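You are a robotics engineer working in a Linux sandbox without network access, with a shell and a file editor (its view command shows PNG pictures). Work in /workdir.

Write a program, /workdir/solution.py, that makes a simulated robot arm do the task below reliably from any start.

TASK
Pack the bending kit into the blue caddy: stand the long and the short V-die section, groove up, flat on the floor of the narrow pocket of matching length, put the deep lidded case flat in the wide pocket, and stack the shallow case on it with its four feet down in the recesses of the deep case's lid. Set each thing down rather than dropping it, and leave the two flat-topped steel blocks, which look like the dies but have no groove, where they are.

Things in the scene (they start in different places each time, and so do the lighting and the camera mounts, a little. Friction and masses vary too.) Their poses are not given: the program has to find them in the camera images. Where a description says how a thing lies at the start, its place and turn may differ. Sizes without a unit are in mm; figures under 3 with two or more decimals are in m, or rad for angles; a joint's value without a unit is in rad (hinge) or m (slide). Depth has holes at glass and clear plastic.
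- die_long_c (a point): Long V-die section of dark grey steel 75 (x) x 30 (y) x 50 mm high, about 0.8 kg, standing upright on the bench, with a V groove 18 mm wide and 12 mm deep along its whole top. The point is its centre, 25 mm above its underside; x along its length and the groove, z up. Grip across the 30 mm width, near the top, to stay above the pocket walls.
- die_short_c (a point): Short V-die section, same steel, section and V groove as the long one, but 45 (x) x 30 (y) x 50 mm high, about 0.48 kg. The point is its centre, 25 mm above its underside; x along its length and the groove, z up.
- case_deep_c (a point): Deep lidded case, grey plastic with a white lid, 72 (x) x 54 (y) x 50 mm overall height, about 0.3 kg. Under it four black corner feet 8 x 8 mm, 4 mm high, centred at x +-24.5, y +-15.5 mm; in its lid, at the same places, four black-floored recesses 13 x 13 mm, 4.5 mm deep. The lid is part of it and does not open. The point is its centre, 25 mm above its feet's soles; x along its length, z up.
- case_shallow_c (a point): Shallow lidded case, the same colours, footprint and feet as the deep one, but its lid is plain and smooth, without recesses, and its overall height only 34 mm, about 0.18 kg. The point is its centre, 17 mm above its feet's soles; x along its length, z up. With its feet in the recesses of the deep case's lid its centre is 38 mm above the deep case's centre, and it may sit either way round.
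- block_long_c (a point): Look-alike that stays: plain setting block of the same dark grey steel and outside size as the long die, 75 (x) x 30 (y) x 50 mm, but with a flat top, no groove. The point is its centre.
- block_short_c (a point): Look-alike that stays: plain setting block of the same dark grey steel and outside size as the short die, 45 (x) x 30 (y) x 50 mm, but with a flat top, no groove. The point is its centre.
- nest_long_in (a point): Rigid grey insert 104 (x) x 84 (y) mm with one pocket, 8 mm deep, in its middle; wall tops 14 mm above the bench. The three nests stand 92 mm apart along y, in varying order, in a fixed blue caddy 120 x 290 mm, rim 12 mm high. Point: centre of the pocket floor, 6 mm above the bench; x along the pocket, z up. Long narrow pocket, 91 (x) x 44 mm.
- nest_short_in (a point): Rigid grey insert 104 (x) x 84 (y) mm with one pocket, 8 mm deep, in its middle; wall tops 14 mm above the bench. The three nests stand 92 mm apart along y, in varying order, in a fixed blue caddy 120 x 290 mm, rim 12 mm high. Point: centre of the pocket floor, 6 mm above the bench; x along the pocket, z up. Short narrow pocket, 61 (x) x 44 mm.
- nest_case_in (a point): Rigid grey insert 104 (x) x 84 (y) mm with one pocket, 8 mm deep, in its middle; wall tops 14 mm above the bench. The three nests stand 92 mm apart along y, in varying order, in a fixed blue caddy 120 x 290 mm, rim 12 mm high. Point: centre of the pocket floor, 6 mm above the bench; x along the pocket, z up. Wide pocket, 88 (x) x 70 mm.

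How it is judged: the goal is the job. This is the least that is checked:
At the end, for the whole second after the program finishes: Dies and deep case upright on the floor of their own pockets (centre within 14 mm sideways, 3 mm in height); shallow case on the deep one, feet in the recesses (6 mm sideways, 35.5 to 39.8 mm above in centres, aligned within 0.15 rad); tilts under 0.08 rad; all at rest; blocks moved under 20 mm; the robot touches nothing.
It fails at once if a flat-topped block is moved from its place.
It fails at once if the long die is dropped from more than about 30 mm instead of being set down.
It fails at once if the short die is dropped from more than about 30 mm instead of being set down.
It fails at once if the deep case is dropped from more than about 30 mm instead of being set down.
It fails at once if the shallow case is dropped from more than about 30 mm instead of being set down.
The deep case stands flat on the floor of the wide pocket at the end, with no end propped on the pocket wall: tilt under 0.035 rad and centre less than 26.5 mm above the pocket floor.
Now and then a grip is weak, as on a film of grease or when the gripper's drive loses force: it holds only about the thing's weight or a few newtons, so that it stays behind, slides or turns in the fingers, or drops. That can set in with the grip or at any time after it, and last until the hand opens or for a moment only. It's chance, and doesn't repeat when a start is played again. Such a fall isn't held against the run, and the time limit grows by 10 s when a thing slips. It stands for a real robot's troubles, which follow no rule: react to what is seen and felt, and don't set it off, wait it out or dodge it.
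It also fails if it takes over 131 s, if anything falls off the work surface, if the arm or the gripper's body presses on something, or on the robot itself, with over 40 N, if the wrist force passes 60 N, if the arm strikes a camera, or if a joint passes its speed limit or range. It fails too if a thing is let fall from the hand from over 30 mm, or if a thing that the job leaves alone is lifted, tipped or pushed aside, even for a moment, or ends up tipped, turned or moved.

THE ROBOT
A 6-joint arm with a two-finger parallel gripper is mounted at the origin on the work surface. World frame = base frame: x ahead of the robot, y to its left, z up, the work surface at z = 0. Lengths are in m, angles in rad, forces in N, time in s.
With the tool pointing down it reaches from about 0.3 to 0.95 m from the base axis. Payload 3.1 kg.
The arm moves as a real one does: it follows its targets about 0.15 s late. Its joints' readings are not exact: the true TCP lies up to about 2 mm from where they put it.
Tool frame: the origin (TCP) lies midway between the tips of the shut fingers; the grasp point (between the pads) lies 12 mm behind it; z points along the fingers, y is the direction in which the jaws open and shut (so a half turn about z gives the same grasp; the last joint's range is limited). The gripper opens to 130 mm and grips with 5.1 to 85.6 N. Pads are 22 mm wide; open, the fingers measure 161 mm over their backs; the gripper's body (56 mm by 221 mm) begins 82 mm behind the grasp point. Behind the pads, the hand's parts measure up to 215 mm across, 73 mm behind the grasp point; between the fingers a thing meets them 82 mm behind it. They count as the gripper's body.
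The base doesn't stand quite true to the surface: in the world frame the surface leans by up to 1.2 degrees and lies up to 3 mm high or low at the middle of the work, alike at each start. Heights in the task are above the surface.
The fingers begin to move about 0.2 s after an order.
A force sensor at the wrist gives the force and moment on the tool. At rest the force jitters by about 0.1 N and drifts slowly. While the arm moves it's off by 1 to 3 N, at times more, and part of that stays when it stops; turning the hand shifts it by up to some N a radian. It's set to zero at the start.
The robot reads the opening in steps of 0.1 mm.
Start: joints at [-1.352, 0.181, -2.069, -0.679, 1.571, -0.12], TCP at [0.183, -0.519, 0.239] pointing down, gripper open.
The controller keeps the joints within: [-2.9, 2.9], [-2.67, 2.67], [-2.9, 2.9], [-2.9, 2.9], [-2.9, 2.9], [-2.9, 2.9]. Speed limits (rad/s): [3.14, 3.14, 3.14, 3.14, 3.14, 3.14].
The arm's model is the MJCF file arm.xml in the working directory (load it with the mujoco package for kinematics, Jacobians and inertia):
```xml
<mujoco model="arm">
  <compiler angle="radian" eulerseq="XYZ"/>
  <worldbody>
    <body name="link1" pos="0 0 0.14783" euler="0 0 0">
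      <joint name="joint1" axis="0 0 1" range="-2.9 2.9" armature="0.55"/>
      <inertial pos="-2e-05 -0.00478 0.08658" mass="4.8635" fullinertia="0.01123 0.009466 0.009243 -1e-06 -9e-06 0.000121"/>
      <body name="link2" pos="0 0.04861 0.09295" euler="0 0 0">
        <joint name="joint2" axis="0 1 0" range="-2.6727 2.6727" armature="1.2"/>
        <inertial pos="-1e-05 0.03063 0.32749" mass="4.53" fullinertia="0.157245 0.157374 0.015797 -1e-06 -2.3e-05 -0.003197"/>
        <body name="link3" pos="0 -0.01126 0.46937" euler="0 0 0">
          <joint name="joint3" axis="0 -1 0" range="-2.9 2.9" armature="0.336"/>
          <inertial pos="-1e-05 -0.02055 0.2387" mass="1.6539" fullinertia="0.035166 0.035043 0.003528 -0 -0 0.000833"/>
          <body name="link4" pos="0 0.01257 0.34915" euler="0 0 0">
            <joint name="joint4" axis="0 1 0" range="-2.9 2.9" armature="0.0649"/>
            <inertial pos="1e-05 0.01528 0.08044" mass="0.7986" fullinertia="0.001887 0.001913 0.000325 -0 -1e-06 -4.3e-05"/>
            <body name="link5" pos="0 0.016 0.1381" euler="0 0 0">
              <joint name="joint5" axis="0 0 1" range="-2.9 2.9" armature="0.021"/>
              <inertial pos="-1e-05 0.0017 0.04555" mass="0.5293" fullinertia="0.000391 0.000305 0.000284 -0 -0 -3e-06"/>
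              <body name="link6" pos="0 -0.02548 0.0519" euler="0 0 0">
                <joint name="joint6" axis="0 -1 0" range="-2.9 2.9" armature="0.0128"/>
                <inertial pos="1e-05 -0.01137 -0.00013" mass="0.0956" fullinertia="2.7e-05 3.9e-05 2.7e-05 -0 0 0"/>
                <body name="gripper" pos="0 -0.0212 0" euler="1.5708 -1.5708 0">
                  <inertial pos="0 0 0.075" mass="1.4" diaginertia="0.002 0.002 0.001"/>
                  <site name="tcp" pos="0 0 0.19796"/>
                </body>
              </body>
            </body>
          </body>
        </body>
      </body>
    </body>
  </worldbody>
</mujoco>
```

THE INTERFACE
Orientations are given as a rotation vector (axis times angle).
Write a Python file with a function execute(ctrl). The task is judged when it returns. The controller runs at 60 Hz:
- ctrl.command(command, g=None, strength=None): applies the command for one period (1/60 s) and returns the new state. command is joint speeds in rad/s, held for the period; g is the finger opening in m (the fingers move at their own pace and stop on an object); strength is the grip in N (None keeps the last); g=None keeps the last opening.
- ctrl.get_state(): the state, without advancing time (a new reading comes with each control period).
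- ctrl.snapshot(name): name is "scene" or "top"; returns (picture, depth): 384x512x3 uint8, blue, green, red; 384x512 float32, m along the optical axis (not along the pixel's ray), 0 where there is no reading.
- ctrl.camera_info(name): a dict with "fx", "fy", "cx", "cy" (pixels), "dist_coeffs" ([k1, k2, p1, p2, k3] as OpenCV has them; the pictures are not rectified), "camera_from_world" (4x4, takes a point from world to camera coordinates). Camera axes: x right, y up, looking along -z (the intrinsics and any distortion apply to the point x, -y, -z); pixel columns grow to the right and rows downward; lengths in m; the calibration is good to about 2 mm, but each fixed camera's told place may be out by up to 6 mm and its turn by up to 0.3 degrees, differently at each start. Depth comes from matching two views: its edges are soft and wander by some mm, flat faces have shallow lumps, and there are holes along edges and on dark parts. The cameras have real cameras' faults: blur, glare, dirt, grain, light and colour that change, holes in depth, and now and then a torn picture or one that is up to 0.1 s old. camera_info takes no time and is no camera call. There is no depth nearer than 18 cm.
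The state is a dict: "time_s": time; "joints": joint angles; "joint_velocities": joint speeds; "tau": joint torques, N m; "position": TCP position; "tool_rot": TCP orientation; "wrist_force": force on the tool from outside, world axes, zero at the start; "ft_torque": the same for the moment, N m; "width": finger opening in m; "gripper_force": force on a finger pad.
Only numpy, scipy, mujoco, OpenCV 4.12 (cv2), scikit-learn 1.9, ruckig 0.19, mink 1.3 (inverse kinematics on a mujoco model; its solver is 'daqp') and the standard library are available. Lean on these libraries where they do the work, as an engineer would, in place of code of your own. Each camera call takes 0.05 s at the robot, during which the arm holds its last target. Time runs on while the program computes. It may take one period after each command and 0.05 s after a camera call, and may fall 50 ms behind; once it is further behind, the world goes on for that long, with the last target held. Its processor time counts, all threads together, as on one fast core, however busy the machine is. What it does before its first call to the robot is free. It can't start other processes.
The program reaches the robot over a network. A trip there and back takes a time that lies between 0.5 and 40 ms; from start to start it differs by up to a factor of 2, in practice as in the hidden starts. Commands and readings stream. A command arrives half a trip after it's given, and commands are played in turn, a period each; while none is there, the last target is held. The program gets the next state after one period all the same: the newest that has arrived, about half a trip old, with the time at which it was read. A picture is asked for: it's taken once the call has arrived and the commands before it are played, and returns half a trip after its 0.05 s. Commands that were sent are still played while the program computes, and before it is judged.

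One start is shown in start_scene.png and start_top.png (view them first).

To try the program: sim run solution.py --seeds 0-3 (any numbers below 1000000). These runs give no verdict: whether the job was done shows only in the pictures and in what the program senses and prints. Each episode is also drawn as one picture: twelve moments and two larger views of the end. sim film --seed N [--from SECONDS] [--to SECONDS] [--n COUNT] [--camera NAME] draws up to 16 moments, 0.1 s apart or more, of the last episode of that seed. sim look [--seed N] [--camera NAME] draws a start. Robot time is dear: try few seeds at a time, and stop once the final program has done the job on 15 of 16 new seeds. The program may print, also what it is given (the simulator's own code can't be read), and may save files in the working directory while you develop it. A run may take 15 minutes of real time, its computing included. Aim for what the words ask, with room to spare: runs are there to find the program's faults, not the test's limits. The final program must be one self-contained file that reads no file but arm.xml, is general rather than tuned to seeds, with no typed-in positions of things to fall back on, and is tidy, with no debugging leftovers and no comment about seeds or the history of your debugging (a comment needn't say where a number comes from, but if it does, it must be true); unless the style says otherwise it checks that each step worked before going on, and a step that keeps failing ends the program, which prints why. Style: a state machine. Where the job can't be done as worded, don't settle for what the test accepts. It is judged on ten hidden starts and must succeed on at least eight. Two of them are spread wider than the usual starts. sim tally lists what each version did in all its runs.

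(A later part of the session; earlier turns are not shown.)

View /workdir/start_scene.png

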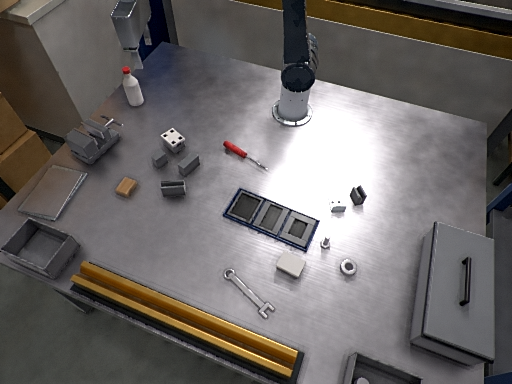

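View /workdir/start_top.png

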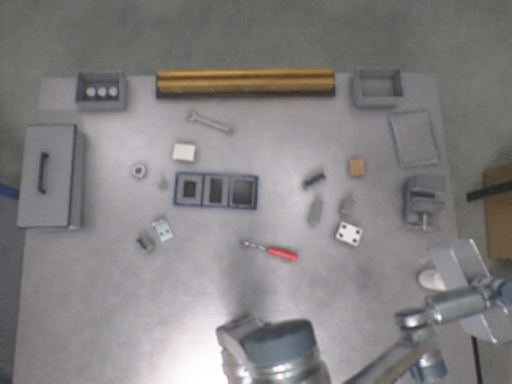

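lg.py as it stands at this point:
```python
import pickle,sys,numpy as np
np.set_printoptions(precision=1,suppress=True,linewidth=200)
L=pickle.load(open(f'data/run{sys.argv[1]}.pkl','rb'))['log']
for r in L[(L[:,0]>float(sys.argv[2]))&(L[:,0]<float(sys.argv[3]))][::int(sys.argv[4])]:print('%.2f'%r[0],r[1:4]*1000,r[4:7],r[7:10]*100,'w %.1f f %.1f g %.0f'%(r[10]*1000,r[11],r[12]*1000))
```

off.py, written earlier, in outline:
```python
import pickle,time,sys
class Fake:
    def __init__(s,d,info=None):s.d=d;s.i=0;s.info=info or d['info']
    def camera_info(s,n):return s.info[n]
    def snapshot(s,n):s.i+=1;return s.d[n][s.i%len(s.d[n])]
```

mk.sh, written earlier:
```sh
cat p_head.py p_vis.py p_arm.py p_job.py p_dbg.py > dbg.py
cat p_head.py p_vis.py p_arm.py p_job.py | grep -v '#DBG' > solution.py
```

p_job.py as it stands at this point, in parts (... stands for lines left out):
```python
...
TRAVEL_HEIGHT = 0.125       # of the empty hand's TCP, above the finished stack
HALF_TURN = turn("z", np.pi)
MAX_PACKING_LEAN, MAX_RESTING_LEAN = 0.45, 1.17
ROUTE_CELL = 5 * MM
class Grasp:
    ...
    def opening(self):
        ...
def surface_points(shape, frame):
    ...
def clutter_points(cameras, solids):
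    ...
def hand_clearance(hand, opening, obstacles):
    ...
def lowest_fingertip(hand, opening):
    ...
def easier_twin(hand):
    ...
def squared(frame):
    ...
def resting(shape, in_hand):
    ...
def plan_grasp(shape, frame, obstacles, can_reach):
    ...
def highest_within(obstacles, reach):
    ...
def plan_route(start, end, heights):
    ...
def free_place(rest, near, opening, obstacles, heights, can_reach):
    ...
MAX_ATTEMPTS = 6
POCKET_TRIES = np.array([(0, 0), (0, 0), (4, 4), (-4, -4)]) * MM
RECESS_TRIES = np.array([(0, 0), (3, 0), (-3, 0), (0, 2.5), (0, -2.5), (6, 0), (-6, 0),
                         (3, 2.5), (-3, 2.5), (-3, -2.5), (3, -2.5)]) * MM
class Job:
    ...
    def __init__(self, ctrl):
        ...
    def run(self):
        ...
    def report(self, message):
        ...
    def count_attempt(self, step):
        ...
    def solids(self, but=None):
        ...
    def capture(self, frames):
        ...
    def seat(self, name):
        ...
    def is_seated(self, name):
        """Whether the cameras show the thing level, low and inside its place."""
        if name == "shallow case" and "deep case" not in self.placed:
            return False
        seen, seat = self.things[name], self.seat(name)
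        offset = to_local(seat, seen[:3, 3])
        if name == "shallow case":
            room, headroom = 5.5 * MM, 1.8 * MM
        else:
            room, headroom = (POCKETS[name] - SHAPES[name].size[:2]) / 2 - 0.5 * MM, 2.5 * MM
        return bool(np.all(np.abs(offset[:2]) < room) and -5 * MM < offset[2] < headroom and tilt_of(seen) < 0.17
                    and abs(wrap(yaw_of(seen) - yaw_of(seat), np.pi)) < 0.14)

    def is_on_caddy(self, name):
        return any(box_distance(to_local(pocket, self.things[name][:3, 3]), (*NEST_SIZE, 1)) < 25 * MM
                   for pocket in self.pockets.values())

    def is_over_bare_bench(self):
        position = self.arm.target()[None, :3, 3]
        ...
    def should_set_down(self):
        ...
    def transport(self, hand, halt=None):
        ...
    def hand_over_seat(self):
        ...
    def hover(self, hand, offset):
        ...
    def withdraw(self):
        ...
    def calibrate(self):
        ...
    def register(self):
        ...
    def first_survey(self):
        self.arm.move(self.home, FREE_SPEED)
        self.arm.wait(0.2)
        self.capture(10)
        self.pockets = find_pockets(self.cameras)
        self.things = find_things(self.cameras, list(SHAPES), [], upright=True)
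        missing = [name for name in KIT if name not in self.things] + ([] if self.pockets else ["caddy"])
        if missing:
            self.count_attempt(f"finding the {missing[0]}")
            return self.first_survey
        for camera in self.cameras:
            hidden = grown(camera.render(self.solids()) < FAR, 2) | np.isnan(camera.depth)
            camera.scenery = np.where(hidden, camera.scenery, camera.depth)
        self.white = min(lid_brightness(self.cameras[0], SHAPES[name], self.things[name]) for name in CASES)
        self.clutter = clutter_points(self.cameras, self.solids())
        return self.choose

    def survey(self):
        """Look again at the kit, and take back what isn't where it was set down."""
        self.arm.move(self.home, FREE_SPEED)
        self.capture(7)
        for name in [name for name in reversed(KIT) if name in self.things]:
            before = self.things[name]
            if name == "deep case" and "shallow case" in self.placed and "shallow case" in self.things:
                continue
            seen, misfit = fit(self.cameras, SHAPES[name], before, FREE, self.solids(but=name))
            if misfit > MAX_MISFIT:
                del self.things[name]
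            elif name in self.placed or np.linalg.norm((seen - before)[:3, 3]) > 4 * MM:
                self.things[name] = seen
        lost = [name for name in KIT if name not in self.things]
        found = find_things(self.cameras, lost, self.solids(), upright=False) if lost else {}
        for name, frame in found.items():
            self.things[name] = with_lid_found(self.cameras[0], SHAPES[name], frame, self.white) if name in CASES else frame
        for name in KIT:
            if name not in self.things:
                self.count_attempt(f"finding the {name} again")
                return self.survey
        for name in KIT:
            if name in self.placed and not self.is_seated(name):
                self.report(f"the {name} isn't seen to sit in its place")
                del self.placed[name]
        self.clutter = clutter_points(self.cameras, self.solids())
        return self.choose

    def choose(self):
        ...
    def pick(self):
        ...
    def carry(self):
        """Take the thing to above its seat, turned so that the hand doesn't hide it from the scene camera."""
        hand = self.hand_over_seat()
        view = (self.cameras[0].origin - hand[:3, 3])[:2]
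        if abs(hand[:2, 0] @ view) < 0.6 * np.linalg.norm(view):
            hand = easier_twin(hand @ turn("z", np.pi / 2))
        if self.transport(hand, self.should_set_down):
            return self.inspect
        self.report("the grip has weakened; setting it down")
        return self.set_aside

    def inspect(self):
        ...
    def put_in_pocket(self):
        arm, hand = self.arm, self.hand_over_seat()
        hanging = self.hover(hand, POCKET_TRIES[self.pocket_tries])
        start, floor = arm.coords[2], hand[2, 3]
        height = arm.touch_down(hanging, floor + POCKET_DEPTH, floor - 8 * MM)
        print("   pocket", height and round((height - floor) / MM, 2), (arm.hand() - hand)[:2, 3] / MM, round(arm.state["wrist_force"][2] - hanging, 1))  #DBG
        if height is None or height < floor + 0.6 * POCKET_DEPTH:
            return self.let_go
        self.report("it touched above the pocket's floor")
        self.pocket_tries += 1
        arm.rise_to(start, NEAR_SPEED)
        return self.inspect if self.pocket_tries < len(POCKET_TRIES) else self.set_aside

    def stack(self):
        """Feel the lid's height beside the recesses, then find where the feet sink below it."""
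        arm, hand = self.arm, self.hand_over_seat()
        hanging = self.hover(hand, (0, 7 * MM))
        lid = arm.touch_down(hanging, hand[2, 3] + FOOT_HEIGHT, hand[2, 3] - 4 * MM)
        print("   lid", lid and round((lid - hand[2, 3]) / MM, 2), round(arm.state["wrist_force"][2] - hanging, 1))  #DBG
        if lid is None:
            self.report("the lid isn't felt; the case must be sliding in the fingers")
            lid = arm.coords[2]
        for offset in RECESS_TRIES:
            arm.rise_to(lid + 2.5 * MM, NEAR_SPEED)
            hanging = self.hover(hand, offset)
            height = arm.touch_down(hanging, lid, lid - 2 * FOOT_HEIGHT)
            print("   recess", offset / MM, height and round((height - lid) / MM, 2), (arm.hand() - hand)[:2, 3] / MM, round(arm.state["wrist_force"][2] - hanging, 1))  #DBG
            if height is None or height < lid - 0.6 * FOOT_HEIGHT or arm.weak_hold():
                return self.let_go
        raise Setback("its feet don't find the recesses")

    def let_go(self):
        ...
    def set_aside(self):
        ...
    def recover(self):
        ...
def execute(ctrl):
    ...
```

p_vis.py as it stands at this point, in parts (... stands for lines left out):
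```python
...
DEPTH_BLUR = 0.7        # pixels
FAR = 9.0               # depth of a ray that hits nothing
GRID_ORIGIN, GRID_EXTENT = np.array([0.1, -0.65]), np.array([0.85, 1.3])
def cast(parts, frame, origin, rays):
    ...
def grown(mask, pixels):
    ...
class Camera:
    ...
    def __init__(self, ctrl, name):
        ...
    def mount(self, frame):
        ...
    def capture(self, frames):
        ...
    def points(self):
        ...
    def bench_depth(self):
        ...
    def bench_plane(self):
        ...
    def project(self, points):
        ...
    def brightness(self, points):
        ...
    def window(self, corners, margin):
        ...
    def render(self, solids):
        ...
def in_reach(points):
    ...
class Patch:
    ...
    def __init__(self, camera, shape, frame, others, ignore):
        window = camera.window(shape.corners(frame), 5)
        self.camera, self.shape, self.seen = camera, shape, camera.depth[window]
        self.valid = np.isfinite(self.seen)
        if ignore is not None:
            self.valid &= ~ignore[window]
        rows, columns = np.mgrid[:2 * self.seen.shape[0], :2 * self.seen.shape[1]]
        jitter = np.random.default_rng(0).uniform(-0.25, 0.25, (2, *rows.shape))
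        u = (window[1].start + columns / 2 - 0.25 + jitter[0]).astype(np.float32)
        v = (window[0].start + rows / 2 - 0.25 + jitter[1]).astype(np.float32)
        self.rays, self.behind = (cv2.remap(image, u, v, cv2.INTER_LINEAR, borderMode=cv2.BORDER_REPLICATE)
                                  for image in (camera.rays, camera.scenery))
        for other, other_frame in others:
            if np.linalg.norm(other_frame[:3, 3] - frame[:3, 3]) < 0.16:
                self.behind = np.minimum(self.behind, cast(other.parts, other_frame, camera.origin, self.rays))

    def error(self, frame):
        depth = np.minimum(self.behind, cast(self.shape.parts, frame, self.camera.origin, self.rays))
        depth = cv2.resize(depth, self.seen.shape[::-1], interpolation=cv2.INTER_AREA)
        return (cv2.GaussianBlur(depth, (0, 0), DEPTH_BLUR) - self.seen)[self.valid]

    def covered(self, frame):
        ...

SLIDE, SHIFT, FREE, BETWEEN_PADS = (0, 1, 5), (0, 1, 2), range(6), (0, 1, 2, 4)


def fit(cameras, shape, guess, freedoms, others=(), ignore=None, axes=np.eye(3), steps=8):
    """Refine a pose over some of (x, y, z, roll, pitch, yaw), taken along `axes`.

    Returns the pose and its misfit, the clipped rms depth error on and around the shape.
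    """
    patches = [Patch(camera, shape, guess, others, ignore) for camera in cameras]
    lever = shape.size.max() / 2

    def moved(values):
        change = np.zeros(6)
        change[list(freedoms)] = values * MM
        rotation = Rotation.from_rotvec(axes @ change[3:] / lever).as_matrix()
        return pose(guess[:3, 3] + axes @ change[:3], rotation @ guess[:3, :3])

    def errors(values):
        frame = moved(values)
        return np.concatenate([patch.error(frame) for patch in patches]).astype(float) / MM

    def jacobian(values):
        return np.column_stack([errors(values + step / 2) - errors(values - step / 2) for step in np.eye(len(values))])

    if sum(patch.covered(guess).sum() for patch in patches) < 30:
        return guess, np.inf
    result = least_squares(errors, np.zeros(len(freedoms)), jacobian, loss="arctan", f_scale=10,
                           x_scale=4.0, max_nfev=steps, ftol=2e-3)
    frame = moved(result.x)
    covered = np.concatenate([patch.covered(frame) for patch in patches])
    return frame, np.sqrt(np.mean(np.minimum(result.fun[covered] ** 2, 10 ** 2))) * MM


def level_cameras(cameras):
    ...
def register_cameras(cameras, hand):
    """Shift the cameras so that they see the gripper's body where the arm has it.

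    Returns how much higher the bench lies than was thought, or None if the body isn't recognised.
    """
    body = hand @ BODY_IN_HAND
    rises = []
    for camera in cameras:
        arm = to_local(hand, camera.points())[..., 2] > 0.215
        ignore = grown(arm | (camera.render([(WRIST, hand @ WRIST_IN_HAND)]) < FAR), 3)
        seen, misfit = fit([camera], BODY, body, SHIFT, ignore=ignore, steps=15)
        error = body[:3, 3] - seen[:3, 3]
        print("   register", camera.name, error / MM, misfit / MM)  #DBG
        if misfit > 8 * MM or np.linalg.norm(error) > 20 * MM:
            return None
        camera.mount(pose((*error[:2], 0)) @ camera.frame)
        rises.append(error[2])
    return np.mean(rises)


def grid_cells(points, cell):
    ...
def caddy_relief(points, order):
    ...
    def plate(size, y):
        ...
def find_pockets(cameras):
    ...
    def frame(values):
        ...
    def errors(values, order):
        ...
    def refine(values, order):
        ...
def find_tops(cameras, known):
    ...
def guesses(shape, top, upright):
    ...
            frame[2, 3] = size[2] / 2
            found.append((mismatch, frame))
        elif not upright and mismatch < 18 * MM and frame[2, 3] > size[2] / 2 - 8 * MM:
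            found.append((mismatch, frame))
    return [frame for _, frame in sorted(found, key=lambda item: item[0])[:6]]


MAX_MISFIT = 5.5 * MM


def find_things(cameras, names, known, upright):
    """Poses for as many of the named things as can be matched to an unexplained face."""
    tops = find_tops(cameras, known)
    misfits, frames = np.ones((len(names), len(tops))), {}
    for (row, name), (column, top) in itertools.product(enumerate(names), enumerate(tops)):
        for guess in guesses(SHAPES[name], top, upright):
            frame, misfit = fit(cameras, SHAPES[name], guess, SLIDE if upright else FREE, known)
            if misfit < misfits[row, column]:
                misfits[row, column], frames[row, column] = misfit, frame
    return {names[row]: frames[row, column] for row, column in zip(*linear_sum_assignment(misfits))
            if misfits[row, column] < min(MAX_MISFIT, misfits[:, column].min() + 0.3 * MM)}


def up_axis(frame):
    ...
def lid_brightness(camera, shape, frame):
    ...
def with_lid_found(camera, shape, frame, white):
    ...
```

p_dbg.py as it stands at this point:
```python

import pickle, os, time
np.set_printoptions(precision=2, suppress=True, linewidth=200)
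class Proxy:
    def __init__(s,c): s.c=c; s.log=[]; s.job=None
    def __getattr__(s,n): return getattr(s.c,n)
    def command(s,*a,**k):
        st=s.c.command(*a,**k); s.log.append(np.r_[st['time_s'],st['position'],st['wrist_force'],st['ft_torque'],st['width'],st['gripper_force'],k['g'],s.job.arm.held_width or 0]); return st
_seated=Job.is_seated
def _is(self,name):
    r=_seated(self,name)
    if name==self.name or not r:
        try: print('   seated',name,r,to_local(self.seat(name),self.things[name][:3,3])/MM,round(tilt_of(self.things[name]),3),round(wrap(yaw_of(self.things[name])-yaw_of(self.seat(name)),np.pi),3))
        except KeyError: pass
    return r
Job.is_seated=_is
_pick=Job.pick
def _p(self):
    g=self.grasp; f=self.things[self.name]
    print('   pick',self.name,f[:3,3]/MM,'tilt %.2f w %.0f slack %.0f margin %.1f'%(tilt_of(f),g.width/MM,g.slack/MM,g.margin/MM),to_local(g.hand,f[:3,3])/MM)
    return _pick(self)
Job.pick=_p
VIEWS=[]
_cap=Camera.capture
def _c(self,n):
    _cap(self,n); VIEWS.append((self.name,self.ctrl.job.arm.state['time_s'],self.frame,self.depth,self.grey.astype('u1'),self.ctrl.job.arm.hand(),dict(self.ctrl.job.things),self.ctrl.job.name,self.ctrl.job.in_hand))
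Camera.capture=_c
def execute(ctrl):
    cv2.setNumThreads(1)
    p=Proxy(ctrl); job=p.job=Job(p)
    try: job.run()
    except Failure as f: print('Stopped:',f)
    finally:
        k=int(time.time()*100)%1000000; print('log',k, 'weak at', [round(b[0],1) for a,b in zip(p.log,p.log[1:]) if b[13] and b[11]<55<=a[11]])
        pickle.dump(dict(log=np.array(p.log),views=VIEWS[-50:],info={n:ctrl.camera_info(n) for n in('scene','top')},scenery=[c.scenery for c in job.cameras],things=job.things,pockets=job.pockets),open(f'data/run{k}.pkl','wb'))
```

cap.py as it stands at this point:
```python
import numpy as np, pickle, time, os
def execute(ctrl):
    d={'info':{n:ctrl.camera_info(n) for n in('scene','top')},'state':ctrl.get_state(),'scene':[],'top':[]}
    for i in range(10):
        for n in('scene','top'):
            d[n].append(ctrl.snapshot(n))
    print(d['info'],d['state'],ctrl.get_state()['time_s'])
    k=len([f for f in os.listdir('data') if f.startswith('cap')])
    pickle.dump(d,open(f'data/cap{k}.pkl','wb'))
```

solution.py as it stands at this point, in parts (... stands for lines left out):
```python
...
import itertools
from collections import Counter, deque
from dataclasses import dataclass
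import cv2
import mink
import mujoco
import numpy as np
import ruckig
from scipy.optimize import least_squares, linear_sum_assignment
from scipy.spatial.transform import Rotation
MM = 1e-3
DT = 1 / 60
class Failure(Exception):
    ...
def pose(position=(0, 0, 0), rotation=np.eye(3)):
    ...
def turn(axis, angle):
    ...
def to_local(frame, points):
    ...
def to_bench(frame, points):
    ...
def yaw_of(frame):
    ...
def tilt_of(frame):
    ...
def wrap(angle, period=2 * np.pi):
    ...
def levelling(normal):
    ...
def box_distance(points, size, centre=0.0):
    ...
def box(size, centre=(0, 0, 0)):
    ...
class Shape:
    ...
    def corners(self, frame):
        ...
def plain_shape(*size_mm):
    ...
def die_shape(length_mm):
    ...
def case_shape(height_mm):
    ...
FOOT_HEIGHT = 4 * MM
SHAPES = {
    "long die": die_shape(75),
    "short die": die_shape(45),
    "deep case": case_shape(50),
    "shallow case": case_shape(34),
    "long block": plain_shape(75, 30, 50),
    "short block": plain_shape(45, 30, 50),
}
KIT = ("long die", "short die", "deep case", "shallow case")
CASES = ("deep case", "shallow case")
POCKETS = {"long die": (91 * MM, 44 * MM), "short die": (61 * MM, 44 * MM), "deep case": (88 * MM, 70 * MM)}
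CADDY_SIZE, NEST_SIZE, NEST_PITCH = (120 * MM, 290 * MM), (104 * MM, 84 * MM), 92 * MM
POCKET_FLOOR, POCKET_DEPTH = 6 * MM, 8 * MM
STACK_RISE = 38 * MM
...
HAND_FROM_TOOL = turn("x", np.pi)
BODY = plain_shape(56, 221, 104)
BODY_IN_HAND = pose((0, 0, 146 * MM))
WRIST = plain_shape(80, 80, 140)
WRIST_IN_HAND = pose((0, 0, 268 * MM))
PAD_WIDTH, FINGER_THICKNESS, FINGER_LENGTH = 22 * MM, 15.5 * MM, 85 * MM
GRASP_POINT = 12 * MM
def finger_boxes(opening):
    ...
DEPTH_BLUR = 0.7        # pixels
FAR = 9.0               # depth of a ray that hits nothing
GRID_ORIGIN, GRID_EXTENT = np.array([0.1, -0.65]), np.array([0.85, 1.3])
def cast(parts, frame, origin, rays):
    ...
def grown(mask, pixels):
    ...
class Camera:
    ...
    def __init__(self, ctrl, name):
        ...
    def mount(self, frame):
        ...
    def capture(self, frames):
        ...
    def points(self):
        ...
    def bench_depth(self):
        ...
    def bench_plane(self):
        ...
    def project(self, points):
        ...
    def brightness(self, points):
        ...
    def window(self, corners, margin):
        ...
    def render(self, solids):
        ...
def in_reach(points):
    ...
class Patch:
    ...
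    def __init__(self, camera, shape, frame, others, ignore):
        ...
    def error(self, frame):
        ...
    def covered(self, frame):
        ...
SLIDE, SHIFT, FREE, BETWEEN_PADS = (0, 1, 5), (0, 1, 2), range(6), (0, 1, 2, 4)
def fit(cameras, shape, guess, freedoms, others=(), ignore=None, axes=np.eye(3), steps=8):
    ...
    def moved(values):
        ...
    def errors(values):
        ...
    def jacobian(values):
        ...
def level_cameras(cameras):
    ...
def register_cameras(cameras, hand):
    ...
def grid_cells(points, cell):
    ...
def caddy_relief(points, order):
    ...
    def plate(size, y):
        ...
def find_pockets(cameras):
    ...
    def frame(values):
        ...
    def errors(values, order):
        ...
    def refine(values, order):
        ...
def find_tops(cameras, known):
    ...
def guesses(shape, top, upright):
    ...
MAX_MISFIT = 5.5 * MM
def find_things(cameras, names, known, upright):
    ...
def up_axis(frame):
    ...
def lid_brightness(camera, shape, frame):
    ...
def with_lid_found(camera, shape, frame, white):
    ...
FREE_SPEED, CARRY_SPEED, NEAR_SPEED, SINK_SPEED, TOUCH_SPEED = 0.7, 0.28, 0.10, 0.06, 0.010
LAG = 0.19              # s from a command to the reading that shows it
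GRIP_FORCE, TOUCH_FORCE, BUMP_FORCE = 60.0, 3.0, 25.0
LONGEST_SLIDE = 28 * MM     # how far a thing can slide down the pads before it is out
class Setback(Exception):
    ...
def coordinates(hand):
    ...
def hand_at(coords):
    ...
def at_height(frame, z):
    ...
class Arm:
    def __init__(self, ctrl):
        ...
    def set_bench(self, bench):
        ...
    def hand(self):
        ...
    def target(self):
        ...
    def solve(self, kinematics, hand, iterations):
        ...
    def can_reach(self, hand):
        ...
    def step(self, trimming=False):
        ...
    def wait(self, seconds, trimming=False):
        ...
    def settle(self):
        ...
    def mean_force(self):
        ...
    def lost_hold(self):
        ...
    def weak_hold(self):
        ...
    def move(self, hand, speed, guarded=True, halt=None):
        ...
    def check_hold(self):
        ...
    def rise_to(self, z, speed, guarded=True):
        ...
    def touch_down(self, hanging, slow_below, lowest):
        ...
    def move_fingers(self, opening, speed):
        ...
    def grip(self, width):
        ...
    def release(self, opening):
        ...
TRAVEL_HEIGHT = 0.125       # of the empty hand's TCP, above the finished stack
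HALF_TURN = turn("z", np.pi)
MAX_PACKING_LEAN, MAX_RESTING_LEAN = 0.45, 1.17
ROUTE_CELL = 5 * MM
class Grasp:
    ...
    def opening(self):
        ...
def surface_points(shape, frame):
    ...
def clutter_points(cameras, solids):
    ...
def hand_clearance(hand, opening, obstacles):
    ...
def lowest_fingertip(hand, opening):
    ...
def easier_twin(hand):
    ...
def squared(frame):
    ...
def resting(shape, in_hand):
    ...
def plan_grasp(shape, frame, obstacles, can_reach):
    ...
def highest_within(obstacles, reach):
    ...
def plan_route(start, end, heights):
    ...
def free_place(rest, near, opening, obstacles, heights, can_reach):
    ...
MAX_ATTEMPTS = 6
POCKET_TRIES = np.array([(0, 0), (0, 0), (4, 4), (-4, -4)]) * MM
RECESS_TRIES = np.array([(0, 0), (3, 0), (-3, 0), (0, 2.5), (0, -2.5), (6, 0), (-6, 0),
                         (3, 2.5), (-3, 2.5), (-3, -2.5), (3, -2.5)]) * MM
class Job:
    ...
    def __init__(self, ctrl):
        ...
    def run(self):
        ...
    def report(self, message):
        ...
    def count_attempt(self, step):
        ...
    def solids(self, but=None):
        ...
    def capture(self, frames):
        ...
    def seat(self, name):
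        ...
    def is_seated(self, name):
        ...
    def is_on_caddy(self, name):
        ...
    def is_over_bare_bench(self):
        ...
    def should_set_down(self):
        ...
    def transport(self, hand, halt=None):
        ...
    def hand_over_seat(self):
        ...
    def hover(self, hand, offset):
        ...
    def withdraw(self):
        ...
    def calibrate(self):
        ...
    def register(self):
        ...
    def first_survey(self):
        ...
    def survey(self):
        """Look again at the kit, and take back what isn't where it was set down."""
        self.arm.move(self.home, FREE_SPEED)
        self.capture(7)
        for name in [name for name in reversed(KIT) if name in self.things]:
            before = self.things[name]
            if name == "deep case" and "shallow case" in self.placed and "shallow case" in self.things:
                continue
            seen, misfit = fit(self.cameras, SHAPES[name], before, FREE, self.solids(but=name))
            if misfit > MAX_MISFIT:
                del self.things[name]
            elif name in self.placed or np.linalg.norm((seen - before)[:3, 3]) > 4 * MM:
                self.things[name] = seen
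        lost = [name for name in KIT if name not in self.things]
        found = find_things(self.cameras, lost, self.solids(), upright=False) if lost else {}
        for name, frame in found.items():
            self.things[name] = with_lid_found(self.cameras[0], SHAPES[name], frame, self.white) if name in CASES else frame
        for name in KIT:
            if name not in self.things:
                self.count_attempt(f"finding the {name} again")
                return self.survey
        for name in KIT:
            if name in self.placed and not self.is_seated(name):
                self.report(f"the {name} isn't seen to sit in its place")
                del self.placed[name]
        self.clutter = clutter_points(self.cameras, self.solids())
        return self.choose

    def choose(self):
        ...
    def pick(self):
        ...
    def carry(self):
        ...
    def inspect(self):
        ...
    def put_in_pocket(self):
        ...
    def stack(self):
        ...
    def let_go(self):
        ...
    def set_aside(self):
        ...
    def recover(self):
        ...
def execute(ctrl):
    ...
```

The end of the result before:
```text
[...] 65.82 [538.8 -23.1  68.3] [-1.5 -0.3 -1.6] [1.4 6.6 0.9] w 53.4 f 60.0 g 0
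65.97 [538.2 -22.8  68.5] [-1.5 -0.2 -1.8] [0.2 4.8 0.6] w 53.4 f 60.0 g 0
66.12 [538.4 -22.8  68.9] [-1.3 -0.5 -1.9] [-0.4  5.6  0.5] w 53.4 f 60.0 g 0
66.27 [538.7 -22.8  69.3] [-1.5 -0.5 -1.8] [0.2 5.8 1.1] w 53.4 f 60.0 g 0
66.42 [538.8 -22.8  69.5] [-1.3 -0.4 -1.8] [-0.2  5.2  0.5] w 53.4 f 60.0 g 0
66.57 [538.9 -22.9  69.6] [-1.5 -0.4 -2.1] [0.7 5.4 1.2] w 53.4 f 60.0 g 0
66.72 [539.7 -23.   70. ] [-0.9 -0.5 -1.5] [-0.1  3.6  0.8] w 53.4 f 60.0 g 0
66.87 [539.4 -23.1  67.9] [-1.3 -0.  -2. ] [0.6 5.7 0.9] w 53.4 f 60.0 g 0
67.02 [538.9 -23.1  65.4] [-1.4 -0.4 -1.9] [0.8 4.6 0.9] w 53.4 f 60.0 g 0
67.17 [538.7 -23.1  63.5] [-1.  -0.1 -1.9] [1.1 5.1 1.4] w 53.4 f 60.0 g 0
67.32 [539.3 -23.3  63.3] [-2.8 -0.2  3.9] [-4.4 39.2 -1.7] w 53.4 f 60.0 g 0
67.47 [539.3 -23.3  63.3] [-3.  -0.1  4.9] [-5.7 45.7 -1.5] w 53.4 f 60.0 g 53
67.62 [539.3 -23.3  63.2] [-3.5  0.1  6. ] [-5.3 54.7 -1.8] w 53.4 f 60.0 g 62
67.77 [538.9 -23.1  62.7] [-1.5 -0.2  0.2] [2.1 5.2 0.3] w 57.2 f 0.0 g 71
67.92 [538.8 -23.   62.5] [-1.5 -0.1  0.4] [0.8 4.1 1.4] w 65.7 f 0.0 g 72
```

```bash
cd /workdir; python - <<'E'
s=open('p_job.py').read()
s=s.replace("arm.rise_to(lid + 2.5 * MM, NEAR_SPEED)","arm.rise_to(lid + 5 * MM, NEAR_SPEED)")
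s=s.replace('''            return self.inspect
        self.report("the grip has weakened; setting it down")
        return self.set_aside
''','''            return self.inspect
        self.report("the grip weakened on the way")
        self.count_attempt(f"carrying the {self.name}")
        return self.set_aside if self.arm.weak_hold() else self.carry
''')
s=s.replace('''            room, headroom = 5.5 * MM, 1.8 * MM
''','''            offset[:2] -= to_local(seat, self.things["deep case"][:3, 3])[:2]
            room, headroom = 6 * MM, 1.5 * MM
''')
s=s.replace('''                del self.placed[name]
        self.clutter''','''                del self.placed[name]
        if self.name in self.placed:
            self.refine_registration()
        self.clutter''')
s=s.replace('''    def is_on_caddy''','''    def refine_registration(self):
        """The jaws centred the thing just set down: if the cameras see it elsewhere, meet them halfway."""
        frame, jaws = self.placed[self.name]
        error = (self.things[self.name] - frame)[:3, 3] @ jaws
        if abs(error) < 5 * MM:
            shift = jaws * (1, 1, 0) * error / 2
            self.arm.set_bench(self.arm.bench @ pose(-shift))
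            self.placed = {name: (pose(shift) @ frame, jaws) for name, (frame, jaws) in self.placed.items()}

    def is_on_caddy''')
open('p_job.py','w').write(s)
E
sh mk.sh
cat > inj.py <<'E'

# test only: DROPS = {name:(state, seconds into it)} ; LAY = {name: jaw axis}
_cmd=Proxy.command
def _command(s,*a,**k):
    j=s.job; t=j.arm.state['time_s']
    d=DROPS.get(j.name)
    if d and j.arm.held_width:
        if d[0]=='dist': go=np.linalg.norm((j.arm.hand()-j.seat(j.name))[:2,3])<d[1] and j.arm.hand()[2,3]<(d[2] if len(d)>2 else 1)
        if go: s.until=t+.3; s.w=j.arm.held_width+.012; del DROPS[j.name]; print('   INJECT drop',j.name,round(t,1),j.arm.hand()[:3,3]/MM)
    if t<s.__dict__.get('until',0): k['g']=s.w
    return _cmd(s,*a,**k)
Proxy.command=_command
_choose=Job.choose
def _ch(self):
    for n in list(LAY):
        jaws,sg=LAY.pop(n)
        self.obstacles=np.concatenate([self.clutter,*(surface_points(*x) for x in self.solids(but=n))]);self.obstacles=self.obstacles[in_reach(self.obstacles)]
        sh=SHAPES[n];f=self.things[n]
        for sg in (sg,-sg):
            hand=easier_twin(f@turn('z',np.pi/2*(jaws==0))@pose((0,0,.005))@turn('y',sg*.45)@pose((0,0,-.012)))
            if self.arm.can_reach(hand):break
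        print('   LAY clearance',hand_clearance(hand,sh.size[jaws]+.02,self.obstacles))
        self.name=n;self.grasp=Grasp(hand,sh.size[jaws],.01,.01,0)
        _pick(self)
        global resting
        r=resting
        def rr(shape,ih):
            p=np.arctan2(-ih[0,2],ih[2,2]);h=turn('y',p-np.sign(p)*np.pi/2);h[2,3]=-shape.corners(h@ih)[:,2].min();return h,0
        resting=rr; rel=self.arm.release
        def rel2(o): print('   TRUE',(self.arm.hand()@self.in_hand)[:3].round(2).tolist());rel(o)
        self.arm.release=rel2
        nxt=self.set_aside();resting=r;self.arm.release=rel
        return nxt
    return _choose(self)
Job.choose=_ch
_fit=fit
def fit(c,sh,g,fr,*a,**k):
    r=_fit(c,sh,g,fr,*a,**k)
    if fr is FREE and sys._getframe(1).f_code.co_name=='find_things': print('      hyp',r[0][:3,3]/MM,'z',r[0][:3,2],'x',r[0][:3,0],round(r[1]/MM,2))
    return r
import sys
E
mkinj(){ (cat dbg.py; echo "DROPS=$2; LAY=$3"; cat inj.py) > $1.py; }
mkinj ia "{'long die':('dist',.2),'short die':('dist',.075)}" "{}"
mkinj ib "{'deep case':('dist',.06),'shallow case':('dist',.03)}" "{}"
mkinj ic "{}" "{'long die':(0,1)}"
sim run ia.py --seeds 5; sim run ib.py --seeds 1; sim run ic.py --seeds 6
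```

```text
seed 5: stopped at 141.01 s: out of time (141.01 s, 2.9 s of it while the program computed)
  peaks (forces smoothed over 0.04 s; joint_speed as a share of its limit): {'wrist_N': 9.91, 'joint_speed': 0.84}
  printed:
       register scene [0.04 2.19 0.27] 4.009606084091021
       register top [ 1.71 -0.04  0.4 ] 4.850695178334161
       pick long die [547.36 426.21  25.  ] tilt 0.00 w 30 slack 11 margin 11.0 [0. 0. 3.]
       INJECT drop long die 13.7 [587.77 216.04 100.87]
    [ 14.6 s] long die: it slipped out of the fingers
          hyp [585.52  76.74  28.27] z [ 0.31 -0.95  0.  ] x [0.95 0.31 0.02] 3.24
          hyp [585.41  76.79  28.13] z [-0.31  0.95  0.01] x [0.95 0.31 0.01] 3.25
       pick long die [585.52  76.74  28.27] tilt 1.57 w 75 slack 11 margin 9.8 [ 5.22 -0.    1.19]
    [ 31.3 s] long die: set aside
          hyp [425.12 111.14  20.18] z [-0.   -0.07 -1.  ] x [ 0.97  0.26 -0.02] 4.37
          hyp [425.49 111.77  23.99] z [-0.    0.02  1.  ] x [ 0.97  0.26 -0.  ] 3.91
       pick long die [425.49 111.77  23.99] tilt 0.00 w 30 slack 11 margin 11.0 [-0.  0.  3.]
       inspect [ 1.12  2.27 -1.89] 0.12 [3.74 3.6 ]
       pocket -1.01 [0.71 0.11] 9.4
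    [ 45.7 s] long die: set down
       seated long die True [ 1.45  0.73 -2.15] 0.029 0.014
       pick short die [ 658.69 -280.48   25.  ] tilt 0.00 w 30 slack 11 margin 11.0 [0. 0. 3.]
       INJECT drop short die 55.6 [638.98  91.94  79.1 ]
    [ 56.6 s] short die: it slipped out of the fingers
          hyp [553.06 111.18  31.55] z [-0.95 -0.24  0.21] x [0.2  0.08 0.98] 3.94
          hyp [554.74 111.79  32.08] z [ 0.95  0.26 -0.19] x [0.18 0.05 0.98] 4.54
          hyp [554.1  112.05  30.25] z [-0.13 -0.01 -0.99] x [ 0.96  0.27 -0.13] 4.6
          hyp [555.22 112.09  33.72] z [0.09 0.01 1.  ] x [ 0.96  0.27 -0.09] 4.78
       pick short die [553.06 111.18  31.55] tilt 1.36 w 30 slack 11 margin 7.9 [2.58 0.   3.54]
    [ 73.8 s] short die: set aside
          hyp [431.6   84.15  22.3 ] z [-0.01  0.05  1.  ] x [-0.17  0.98 -0.05] 3.97
          hyp [431.18  85.3   20.72] z [ 0.    0.05 -1.  ] x [-0.16  0.99  0.05] 3.82
          hyp [431.41  82.94  22.47] z [ 0.17 -0.99 -0.03] x [ 0.02 -0.02  1.  ] 4.36
          hyp [431.21  84.9   22.75] z [-0.18  0.98 -0.01] x [-0.01  0.01  1.  ] 4.45
          hyp [429.14  84.48  18.53] z [ 0.13  0.16 -0.98] x [ 0.99 -0.04  0.13] 6.62
          hyp [428.1   85.3   21.67] z [ 0.02 -0.29  0.96] x [0.99 0.15 0.03] 6.58
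       pick short die [431.18  85.3   20.72] tilt 3.14 w 30 slack 11 margin 11.0 [3.91 0.   3.9 ]
    [ 91.2 s] short die: set aside
          hyp [435.13  67.65  22.17] z [-0.06 -0.15  0.99] x [-0.14  0.98  0.14] 4.91
          hyp [435.5   66.06  19.11] z [ 0.04  0.04 -1.  ] x [-0.1   0.99  0.03] 4.45
          hyp [435.09  65.79  20.81] z [ 0.15 -0.99  0.01] x [-0.04  0.01  1.  ] 4.13
          hyp [435.45  66.52  20.76] z [-0.17  0.99 -0.03] x [-0.06  0.02  1.  ] 3.44
          hyp [430.42  65.35  25.26] z [ 0.21 -0.98  0.  ] x [0.96 0.2  0.21] 5.3
          hyp [433.54  66.27  26.2 ] z [-0.24  0.97  0.  ] x [0.96 0.24 0.17] 5.87
       pick short die [435.45  66.52  20.76] tilt 1.57 w 30 slack 11 margin 11.0 [-2.83  0.    6.15]
    [108.0 s] short die: set aside
          hyp [434.49  66.56  22.8 ] z [-0.02 -0.02  1.  ] x [-0.15  0.99  0.02] 3.7
          hyp [434.48  66.15  21.24] z [ 0.03 -0.04 -1.  ] x [-0.16  0.99 -0.05] 3.74
          hyp [434.58  64.77  23.02] z [ 0.15 -0.99 -0.04] x [-0.01 -0.04  1.  ] 4.36
          hyp [434.53  65.67  23.4 ] z [-0.17  0.99 -0.01] x [-0.01  0.01  1.  ] 4.5
          hyp [431.47  69.41  20.71] z [ 0.09  0.29 -0.95] x [ 0.99 -0.07  0.07] 6.38
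          hyp [433.34  68.93  23.18] z [ 0.02 -0.19  0.98] x [ 1.   -0.07 -0.03] 6.71
       pick short die [434.49  66.56  22.8 ] tilt 0.00 w 30 slack 11 margin 11.0 [0. 0. 3.]
       inspect [ 1.15  1.3  -0.06] 0.01 [3.31 3.48]
       pocket -1.95 [0.49 0.4 ] 6.6
    [123.6 s] short die: set down
       seated short die True [-0.65  0.32 -1.65] 0.014 -0.037
       pick deep case [421.87 361.59  25.  ] tilt 0.00 w 54 slack 11 margin 11.0 [0. 0. 3.]
       inspect [0.03 0.86 1.87] 0.08 [4.   3.96]
       pocket -0.51 [ 0.59 -0.17] 7.5
    [140.1 s] deep case: set down
    log 307552 weak at [np.float64(13.9), np.float64(29.3), np.float64(55.8)]
seed 5 drawn, picture: /workdir/pics/film_21_5.png
1 run
seed 1: ran (79.01 s, 1.23 s of it while the program computed)
  peaks (forces smoothed over 0.04 s; joint_speed as a share of its limit): {'wrist_N': 8.31, 'joint_speed': 0.41}
  printed:
       register scene [3.05 0.33 4.58] 4.1958984135920945
       register top [ 2.75 -6.63  5.15] 4.91826084808134
       pick long die [ 442.01 -129.54   25.  ] tilt 0.00 w 30 slack 11 margin 11.0 [0. 0. 3.]
       inspect [3.6  2.94 1.05] 0.01 [5.41 4.73]
       pocket -0.46 [0.67 0.17] 9.0
    [ 17.4 s] long die: set down
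       seated long die True [0.91 2.37 0.14] 0.013 0.001
       pick short die [483.01 454.3   25.  ] tilt 0.00 w 30 slack 11 margin 11.0 [0. 0. 3.]
       inspect [-0.73  0.21 -0.82] 0.04 [3.69 3.84]
       pocket 1.95 [ 0.32 -0.16] 4.4
    [ 34.1 s] short die: set down
       seated short die True [-1.81  0.38 -0.65] 0.088 -0.012
       pick deep case [537.   319.18  25.  ] tilt 0.00 w 54 slack 11 margin 11.0 [0. 0. 3.]
       INJECT drop deep case 44.6 [635.29  34.4   65.86]
    [ 45.4 s] deep case: it slipped out of the fingers
          hyp [580.72   2.39  33.62] z [ 0.02 -0.06 -1.  ] x [0.97 0.25 0.  ] 3.35
          hyp [580.91   1.95  29.82] z [-0.02  0.07  1.  ] x [0.97 0.25 0.  ] 3.43
          hyp [580.58   5.78  29.13] z [ 0.22 -0.96 -0.17] x [ 0.97  0.22 -0.01] 4.42
          hyp [581.41   2.02  28.26] z [-0.22  0.96  0.15] x [ 0.98  0.22 -0.02] 4.48
       pick deep case [580.79   2.16  29.62] tilt 0.00 w 54 slack 11 margin 9.9 [ 0. -0.  3.]
       inspect [ 0.12 -1.16  2.31] 0.07 [3.75 3.92]
       pocket -1.68 [0.45 0.04] 5.7
    [ 59.5 s] deep case: set down
       seated deep case True [ 0.85 -0.47 -1.4 ] 0.073 -0.008
       pick shallow case [493.79 215.58  17.  ] tilt 0.00 w 54 slack 11 margin 11.0 [0. 0. 7.]
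       INJECT drop shallow case 69.1 [577.17  32.25  95.91]
    [ 69.9 s] shallow case: it slipped out of the fingers
    Stopped: finding the shallow case again didn't work in 6 attempts
    log 319601 weak at [np.float64(44.8), np.float64(69.3)]
seed 1 drawn, picture: /workdir/pics/film_22_1.png
1 run
seed 6: stopped at 18.34 s: the force at the wrist passed 60 N (18.34 s, 0.45 s of it while the program computed)
  peaks (forces smoothed over 0.04 s; joint_speed as a share of its limit): {'wrist_N': 60.67, 'joint_speed': 0.63}
  printed:
       register scene [-2.42  0.92  0.02] 4.214628434693616
       register top [ 1.03 -0.45 -0.86] 4.95952246351579
       LAY clearance 0.050174025666936635
       TRUE [[0.74, -0.0, -0.67, 0.32], [-0.67, 0.0, -0.74, -0.3], [0.0, 1.0, -0.0, 0.01]]
    log 322078 weak at []
seed 6 drawn, picture: /workdir/pics/film_23_6.png
1 run
```

View /workdir/pics/film_23_6.png

View /workdir/pics/film_22_1.png

```bash
cd /workdir; python lg.py 322078 14 19 6; python lg.py 307552 25 31.5 12; sim film --seed 5 --from 18 --to 32 --n 12
```

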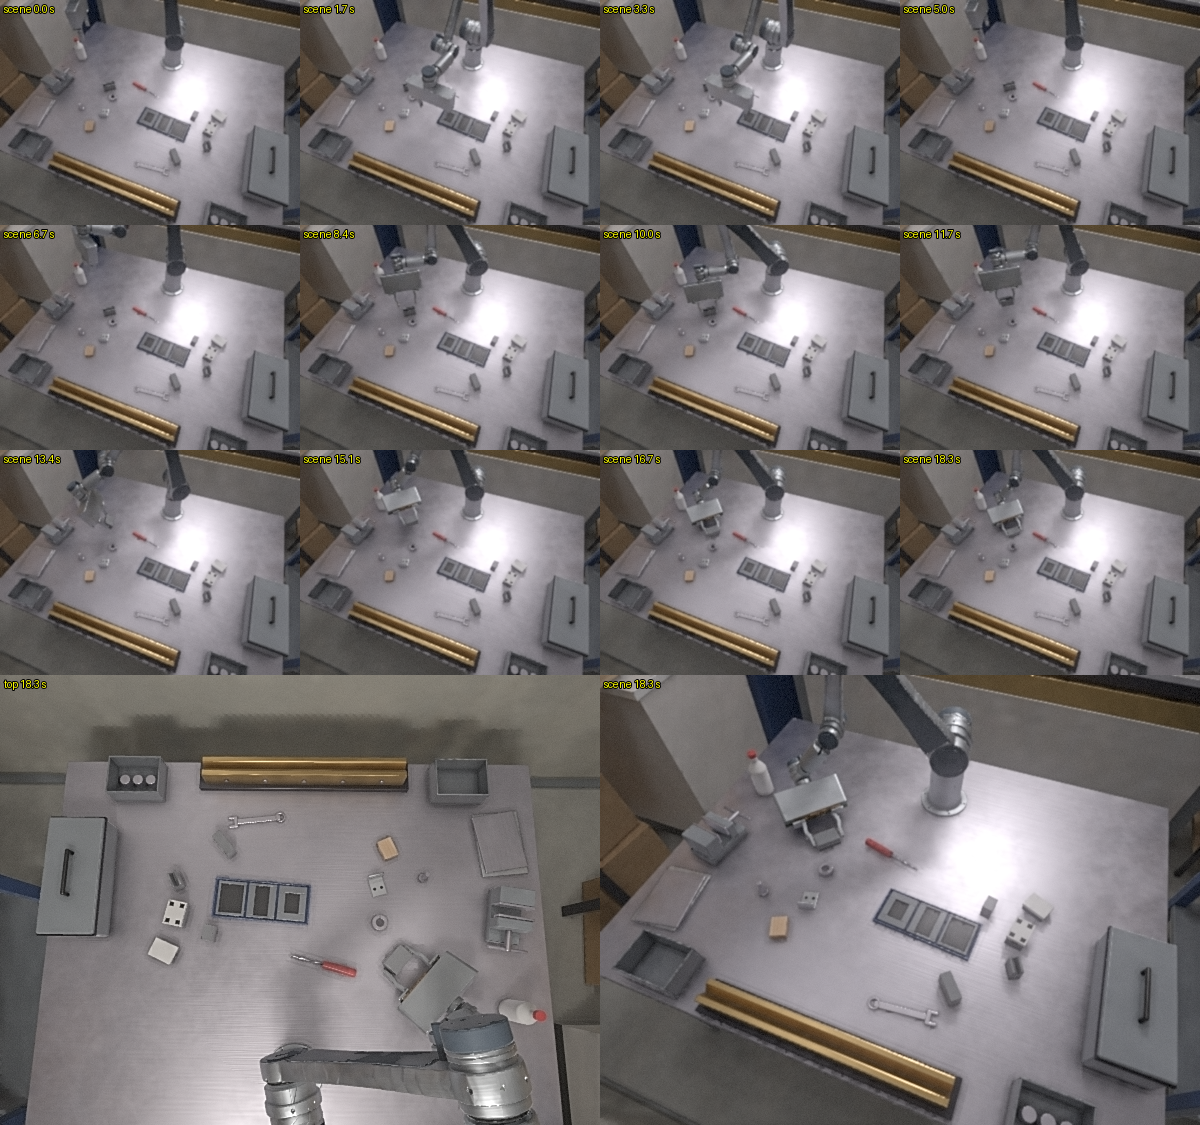

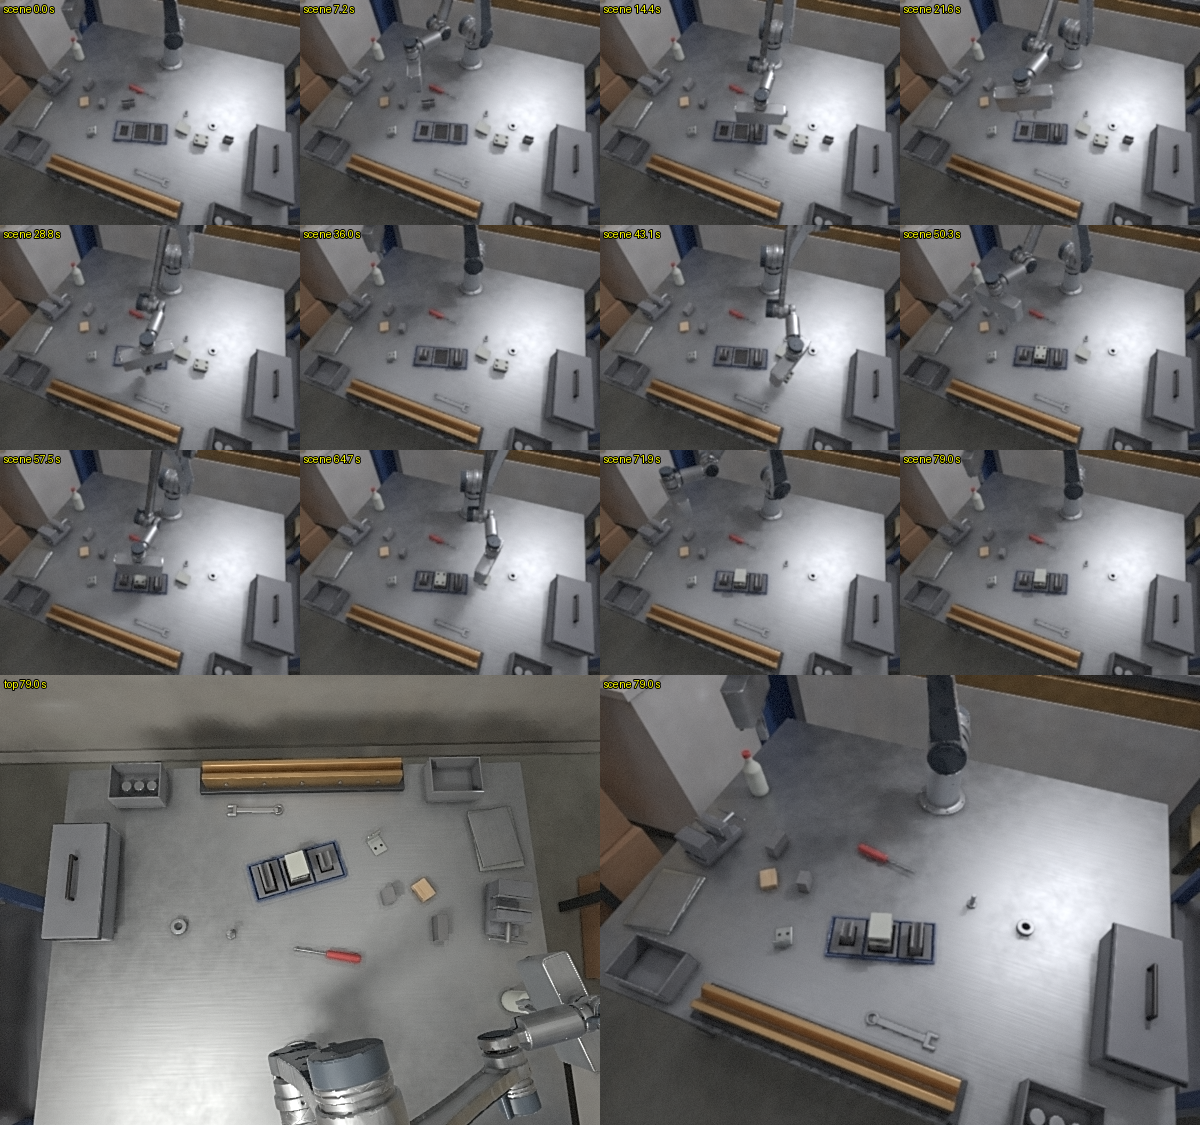

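```text
picture: /workdir/pics/part_1_5.png
Traceback (most recent call last):
  File "/workdir/lg.py", line 3, in <module>
    L=pickle.load(open(f'data/run{sys.argv[1]}.pkl','rb'))['log']
                  ~~~~^^^^^^^^^^^^^^^^^^^^^^^^^^^^^^^^^^^
FileNotFoundError: [Errno 2] No such file or directory: 'data/run322078.pkl'
Traceback (most recent call last):
  File "/workdir/lg.py", line 3, in <module>
    L=pickle.load(open(f'data/run{sys.argv[1]}.pkl','rb'))['log']
                  ~~~~^^^^^^^^^^^^^^^^^^^^^^^^^^^^^^^^^^^
FileNotFoundError: [Errno 2] No such file or directory: 'data/run307552.pkl'
```

```bash
cd /workdir; cp p_vis.py p_vis_old.py; python - <<'E'
s=open('p_vis.py').read()
s=s.replace('''            self.valid &= ~ignore[window]
''','''            self.valid &= ~ignore[window]
        slope = np.nan_to_num(np.hypot(*np.gradient(self.seen)), nan=20 * MM)
        self.noise = np.hypot(DEPTH_NOISE, EDGE_WANDER * cv2.blur(slope, (3, 3)))[self.valid]
''')
s=s.replace("- self.seen)[self.valid]\n","- self.seen)[self.valid] / self.noise\n")
s=s.replace(".astype(float) / MM",".astype(float)").replace("f_scale=10,","f_scale=4,").replace("10 ** 2))) * MM","4 ** 2)))")
s=s.replace("the clipped rms depth error on and around the shape.","the clipped rms depth error on and around the shape, in units of the noise.")
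s=s.replace("FAR = 9.0","EDGE_WANDER = 0.35      # pixels\nDEPTH_NOISE = 1.8 * MM\nFAR = 9.0")
s=s.replace("MAX_MISFIT = 5.5 * MM","MAX_MISFIT = 1.8").replace("misfit > 8 * MM","misfit > MAX_MISFIT").replace("np.ones((len(names), len(tops))), {}","np.full((len(names), len(tops)), 99.0), {}").replace("min() + 0.3 * MM","min() + 0.1").replace("misfit / MM)","misfit)")
open('p_vis.py','w').write(s)
s=open('p_dbg.py').read()
s=s.replace("p=Proxy(ctrl);","info={n:ctrl.camera_info(n) for n in('scene','top')};p=Proxy(ctrl);").replace("views=VIEWS[-50:],info={n:ctrl.camera_info(n) for n in('scene','top')}","views=VIEWS[-50:],info=info")
open('p_dbg.py','w').write(s)
E
cat > off2.py <<'E'
import pickle,time,sys,io,contextlib
exec(open('p_head.py').read()+open('p_vis.py').read())
from off import Fake
np.set_printoptions(precision=2,suppress=True,linewidth=200)
S=[]
for k in range(8):
    c=Fake(pickle.load(open(f'data/cap{k}.pkl','rb')));cams=[Camera(c,n) for n in('scene','top')]
    for x in cams:x.capture(7)
    level_cameras(cams);P=[find_pockets([x]) for x in cams]
    dl=P[0]['deep case'][:2,3]-P[1]['deep case'][:2,3];cams[1].mount(pose((*dl,0))@cams[1].frame)
    T=find_things(cams,list(SHAPES),[],True);assert len(T)==6;S.append((cams,T))
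for EDGE_WANDER,DEPTH_BLUR in((0,.7),(.2,.7),(.35,.7),(.5,.7),(.35,.6),(.35,.8)):
    D=[];Z=[];M=[];G=[];F=[]
    for cams,T in S:
        for n,f in T.items():
            o=[(SHAPES[m],g) for m,g in T.items() if m!=n]
            a,b=[fit([x],SHAPES[n],f,SLIDE,o)[0] for x in cams];D.append([*(a-b)[:2,3]*1000,np.degrees(wrap(yaw_of(a)-yaw_of(b),np.pi))])
            g,m=fit(cams,SHAPES[n],f,FREE,o);Z.append([(g-f)[2,3]*1000,tilt_of(g)]);M.append(m)
            if 'case' not in n:
                n2=n.replace('die','block') if 'die' in n else n.replace('block','die')
                G.append(fit(cams,SHAPES[n2],f,SLIDE,o)[1]/fit(cams,SHAPES[n],f,SLIDE,o)[1]);F.append(fit(cams,SHAPES[n2],f,FREE,o)[1]/m)
    Z=np.array(Z).reshape(8,6,2)
    print(EDGE_WANDER,DEPTH_BLUR,'dis',np.std(D,0),'z',Z[...,0].mean(0),Z[...,0].std(0),'tilt',Z[...,1].mean().round(3),'mis',np.percentile(M,[50,100]),'slide',np.percentile(G,[0,50]),'free',np.percentile(F,[0,50]))
E
python off2.py
```

```text
0 0.7 dis [1.63 1.12 1.97] z [-0.59 -0.9  -0.78 -0.49 -0.16 -0.36] [0.6  0.46 0.37 0.52 0.67 0.6 ] tilt 0.027 mis [1.58 1.99] slide [1.18 1.32] free [1.01 1.24]
0.2 0.7 dis [1.68 1.16 1.83] z [-0.63 -0.87 -0.81 -0.43 -0.08 -0.35] [0.55 0.5  0.37 0.48 0.55 0.55] tilt 0.026 mis [1.2  1.61] slide [1.22 1.52] free [1.06 1.37]
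0.35 0.7 dis [1.68 1.16 1.82] z [-0.55 -0.74 -0.83 -0.33  0.01 -0.35] [0.5  0.51 0.35 0.45 0.48 0.52] tilt 0.027 mis [0.92 1.31] slide [1.35 1.76] free [1.08 1.46]
0.5 0.7 dis [1.69 1.11 1.76] z [-0.49 -0.63 -0.84 -0.25  0.06 -0.28] [0.42 0.52 0.35 0.43 0.46 0.45] tilt 0.024 mis [0.75 1.08] slide [1.45 1.96] free [1.09 1.48]
0.35 0.6 dis [1.66 1.11 1.8 ] z [-0.61 -0.81 -0.88 -0.4  -0.12 -0.46] [0.44 0.47 0.37 0.45 0.43 0.57] tilt 0.024 mis [0.94 1.32] slide [1.34 1.73] free [1.04 1.42]
0.35 0.8 dis [1.73 1.17 1.95] z [-0.5  -0.67 -0.75 -0.27  0.12 -0.28] [0.49 0.58 0.36 0.5  0.5  0.62] tilt 0.026 mis [0.93 1.31] slide [1.34 1.74] free [1.1  1.44]
```

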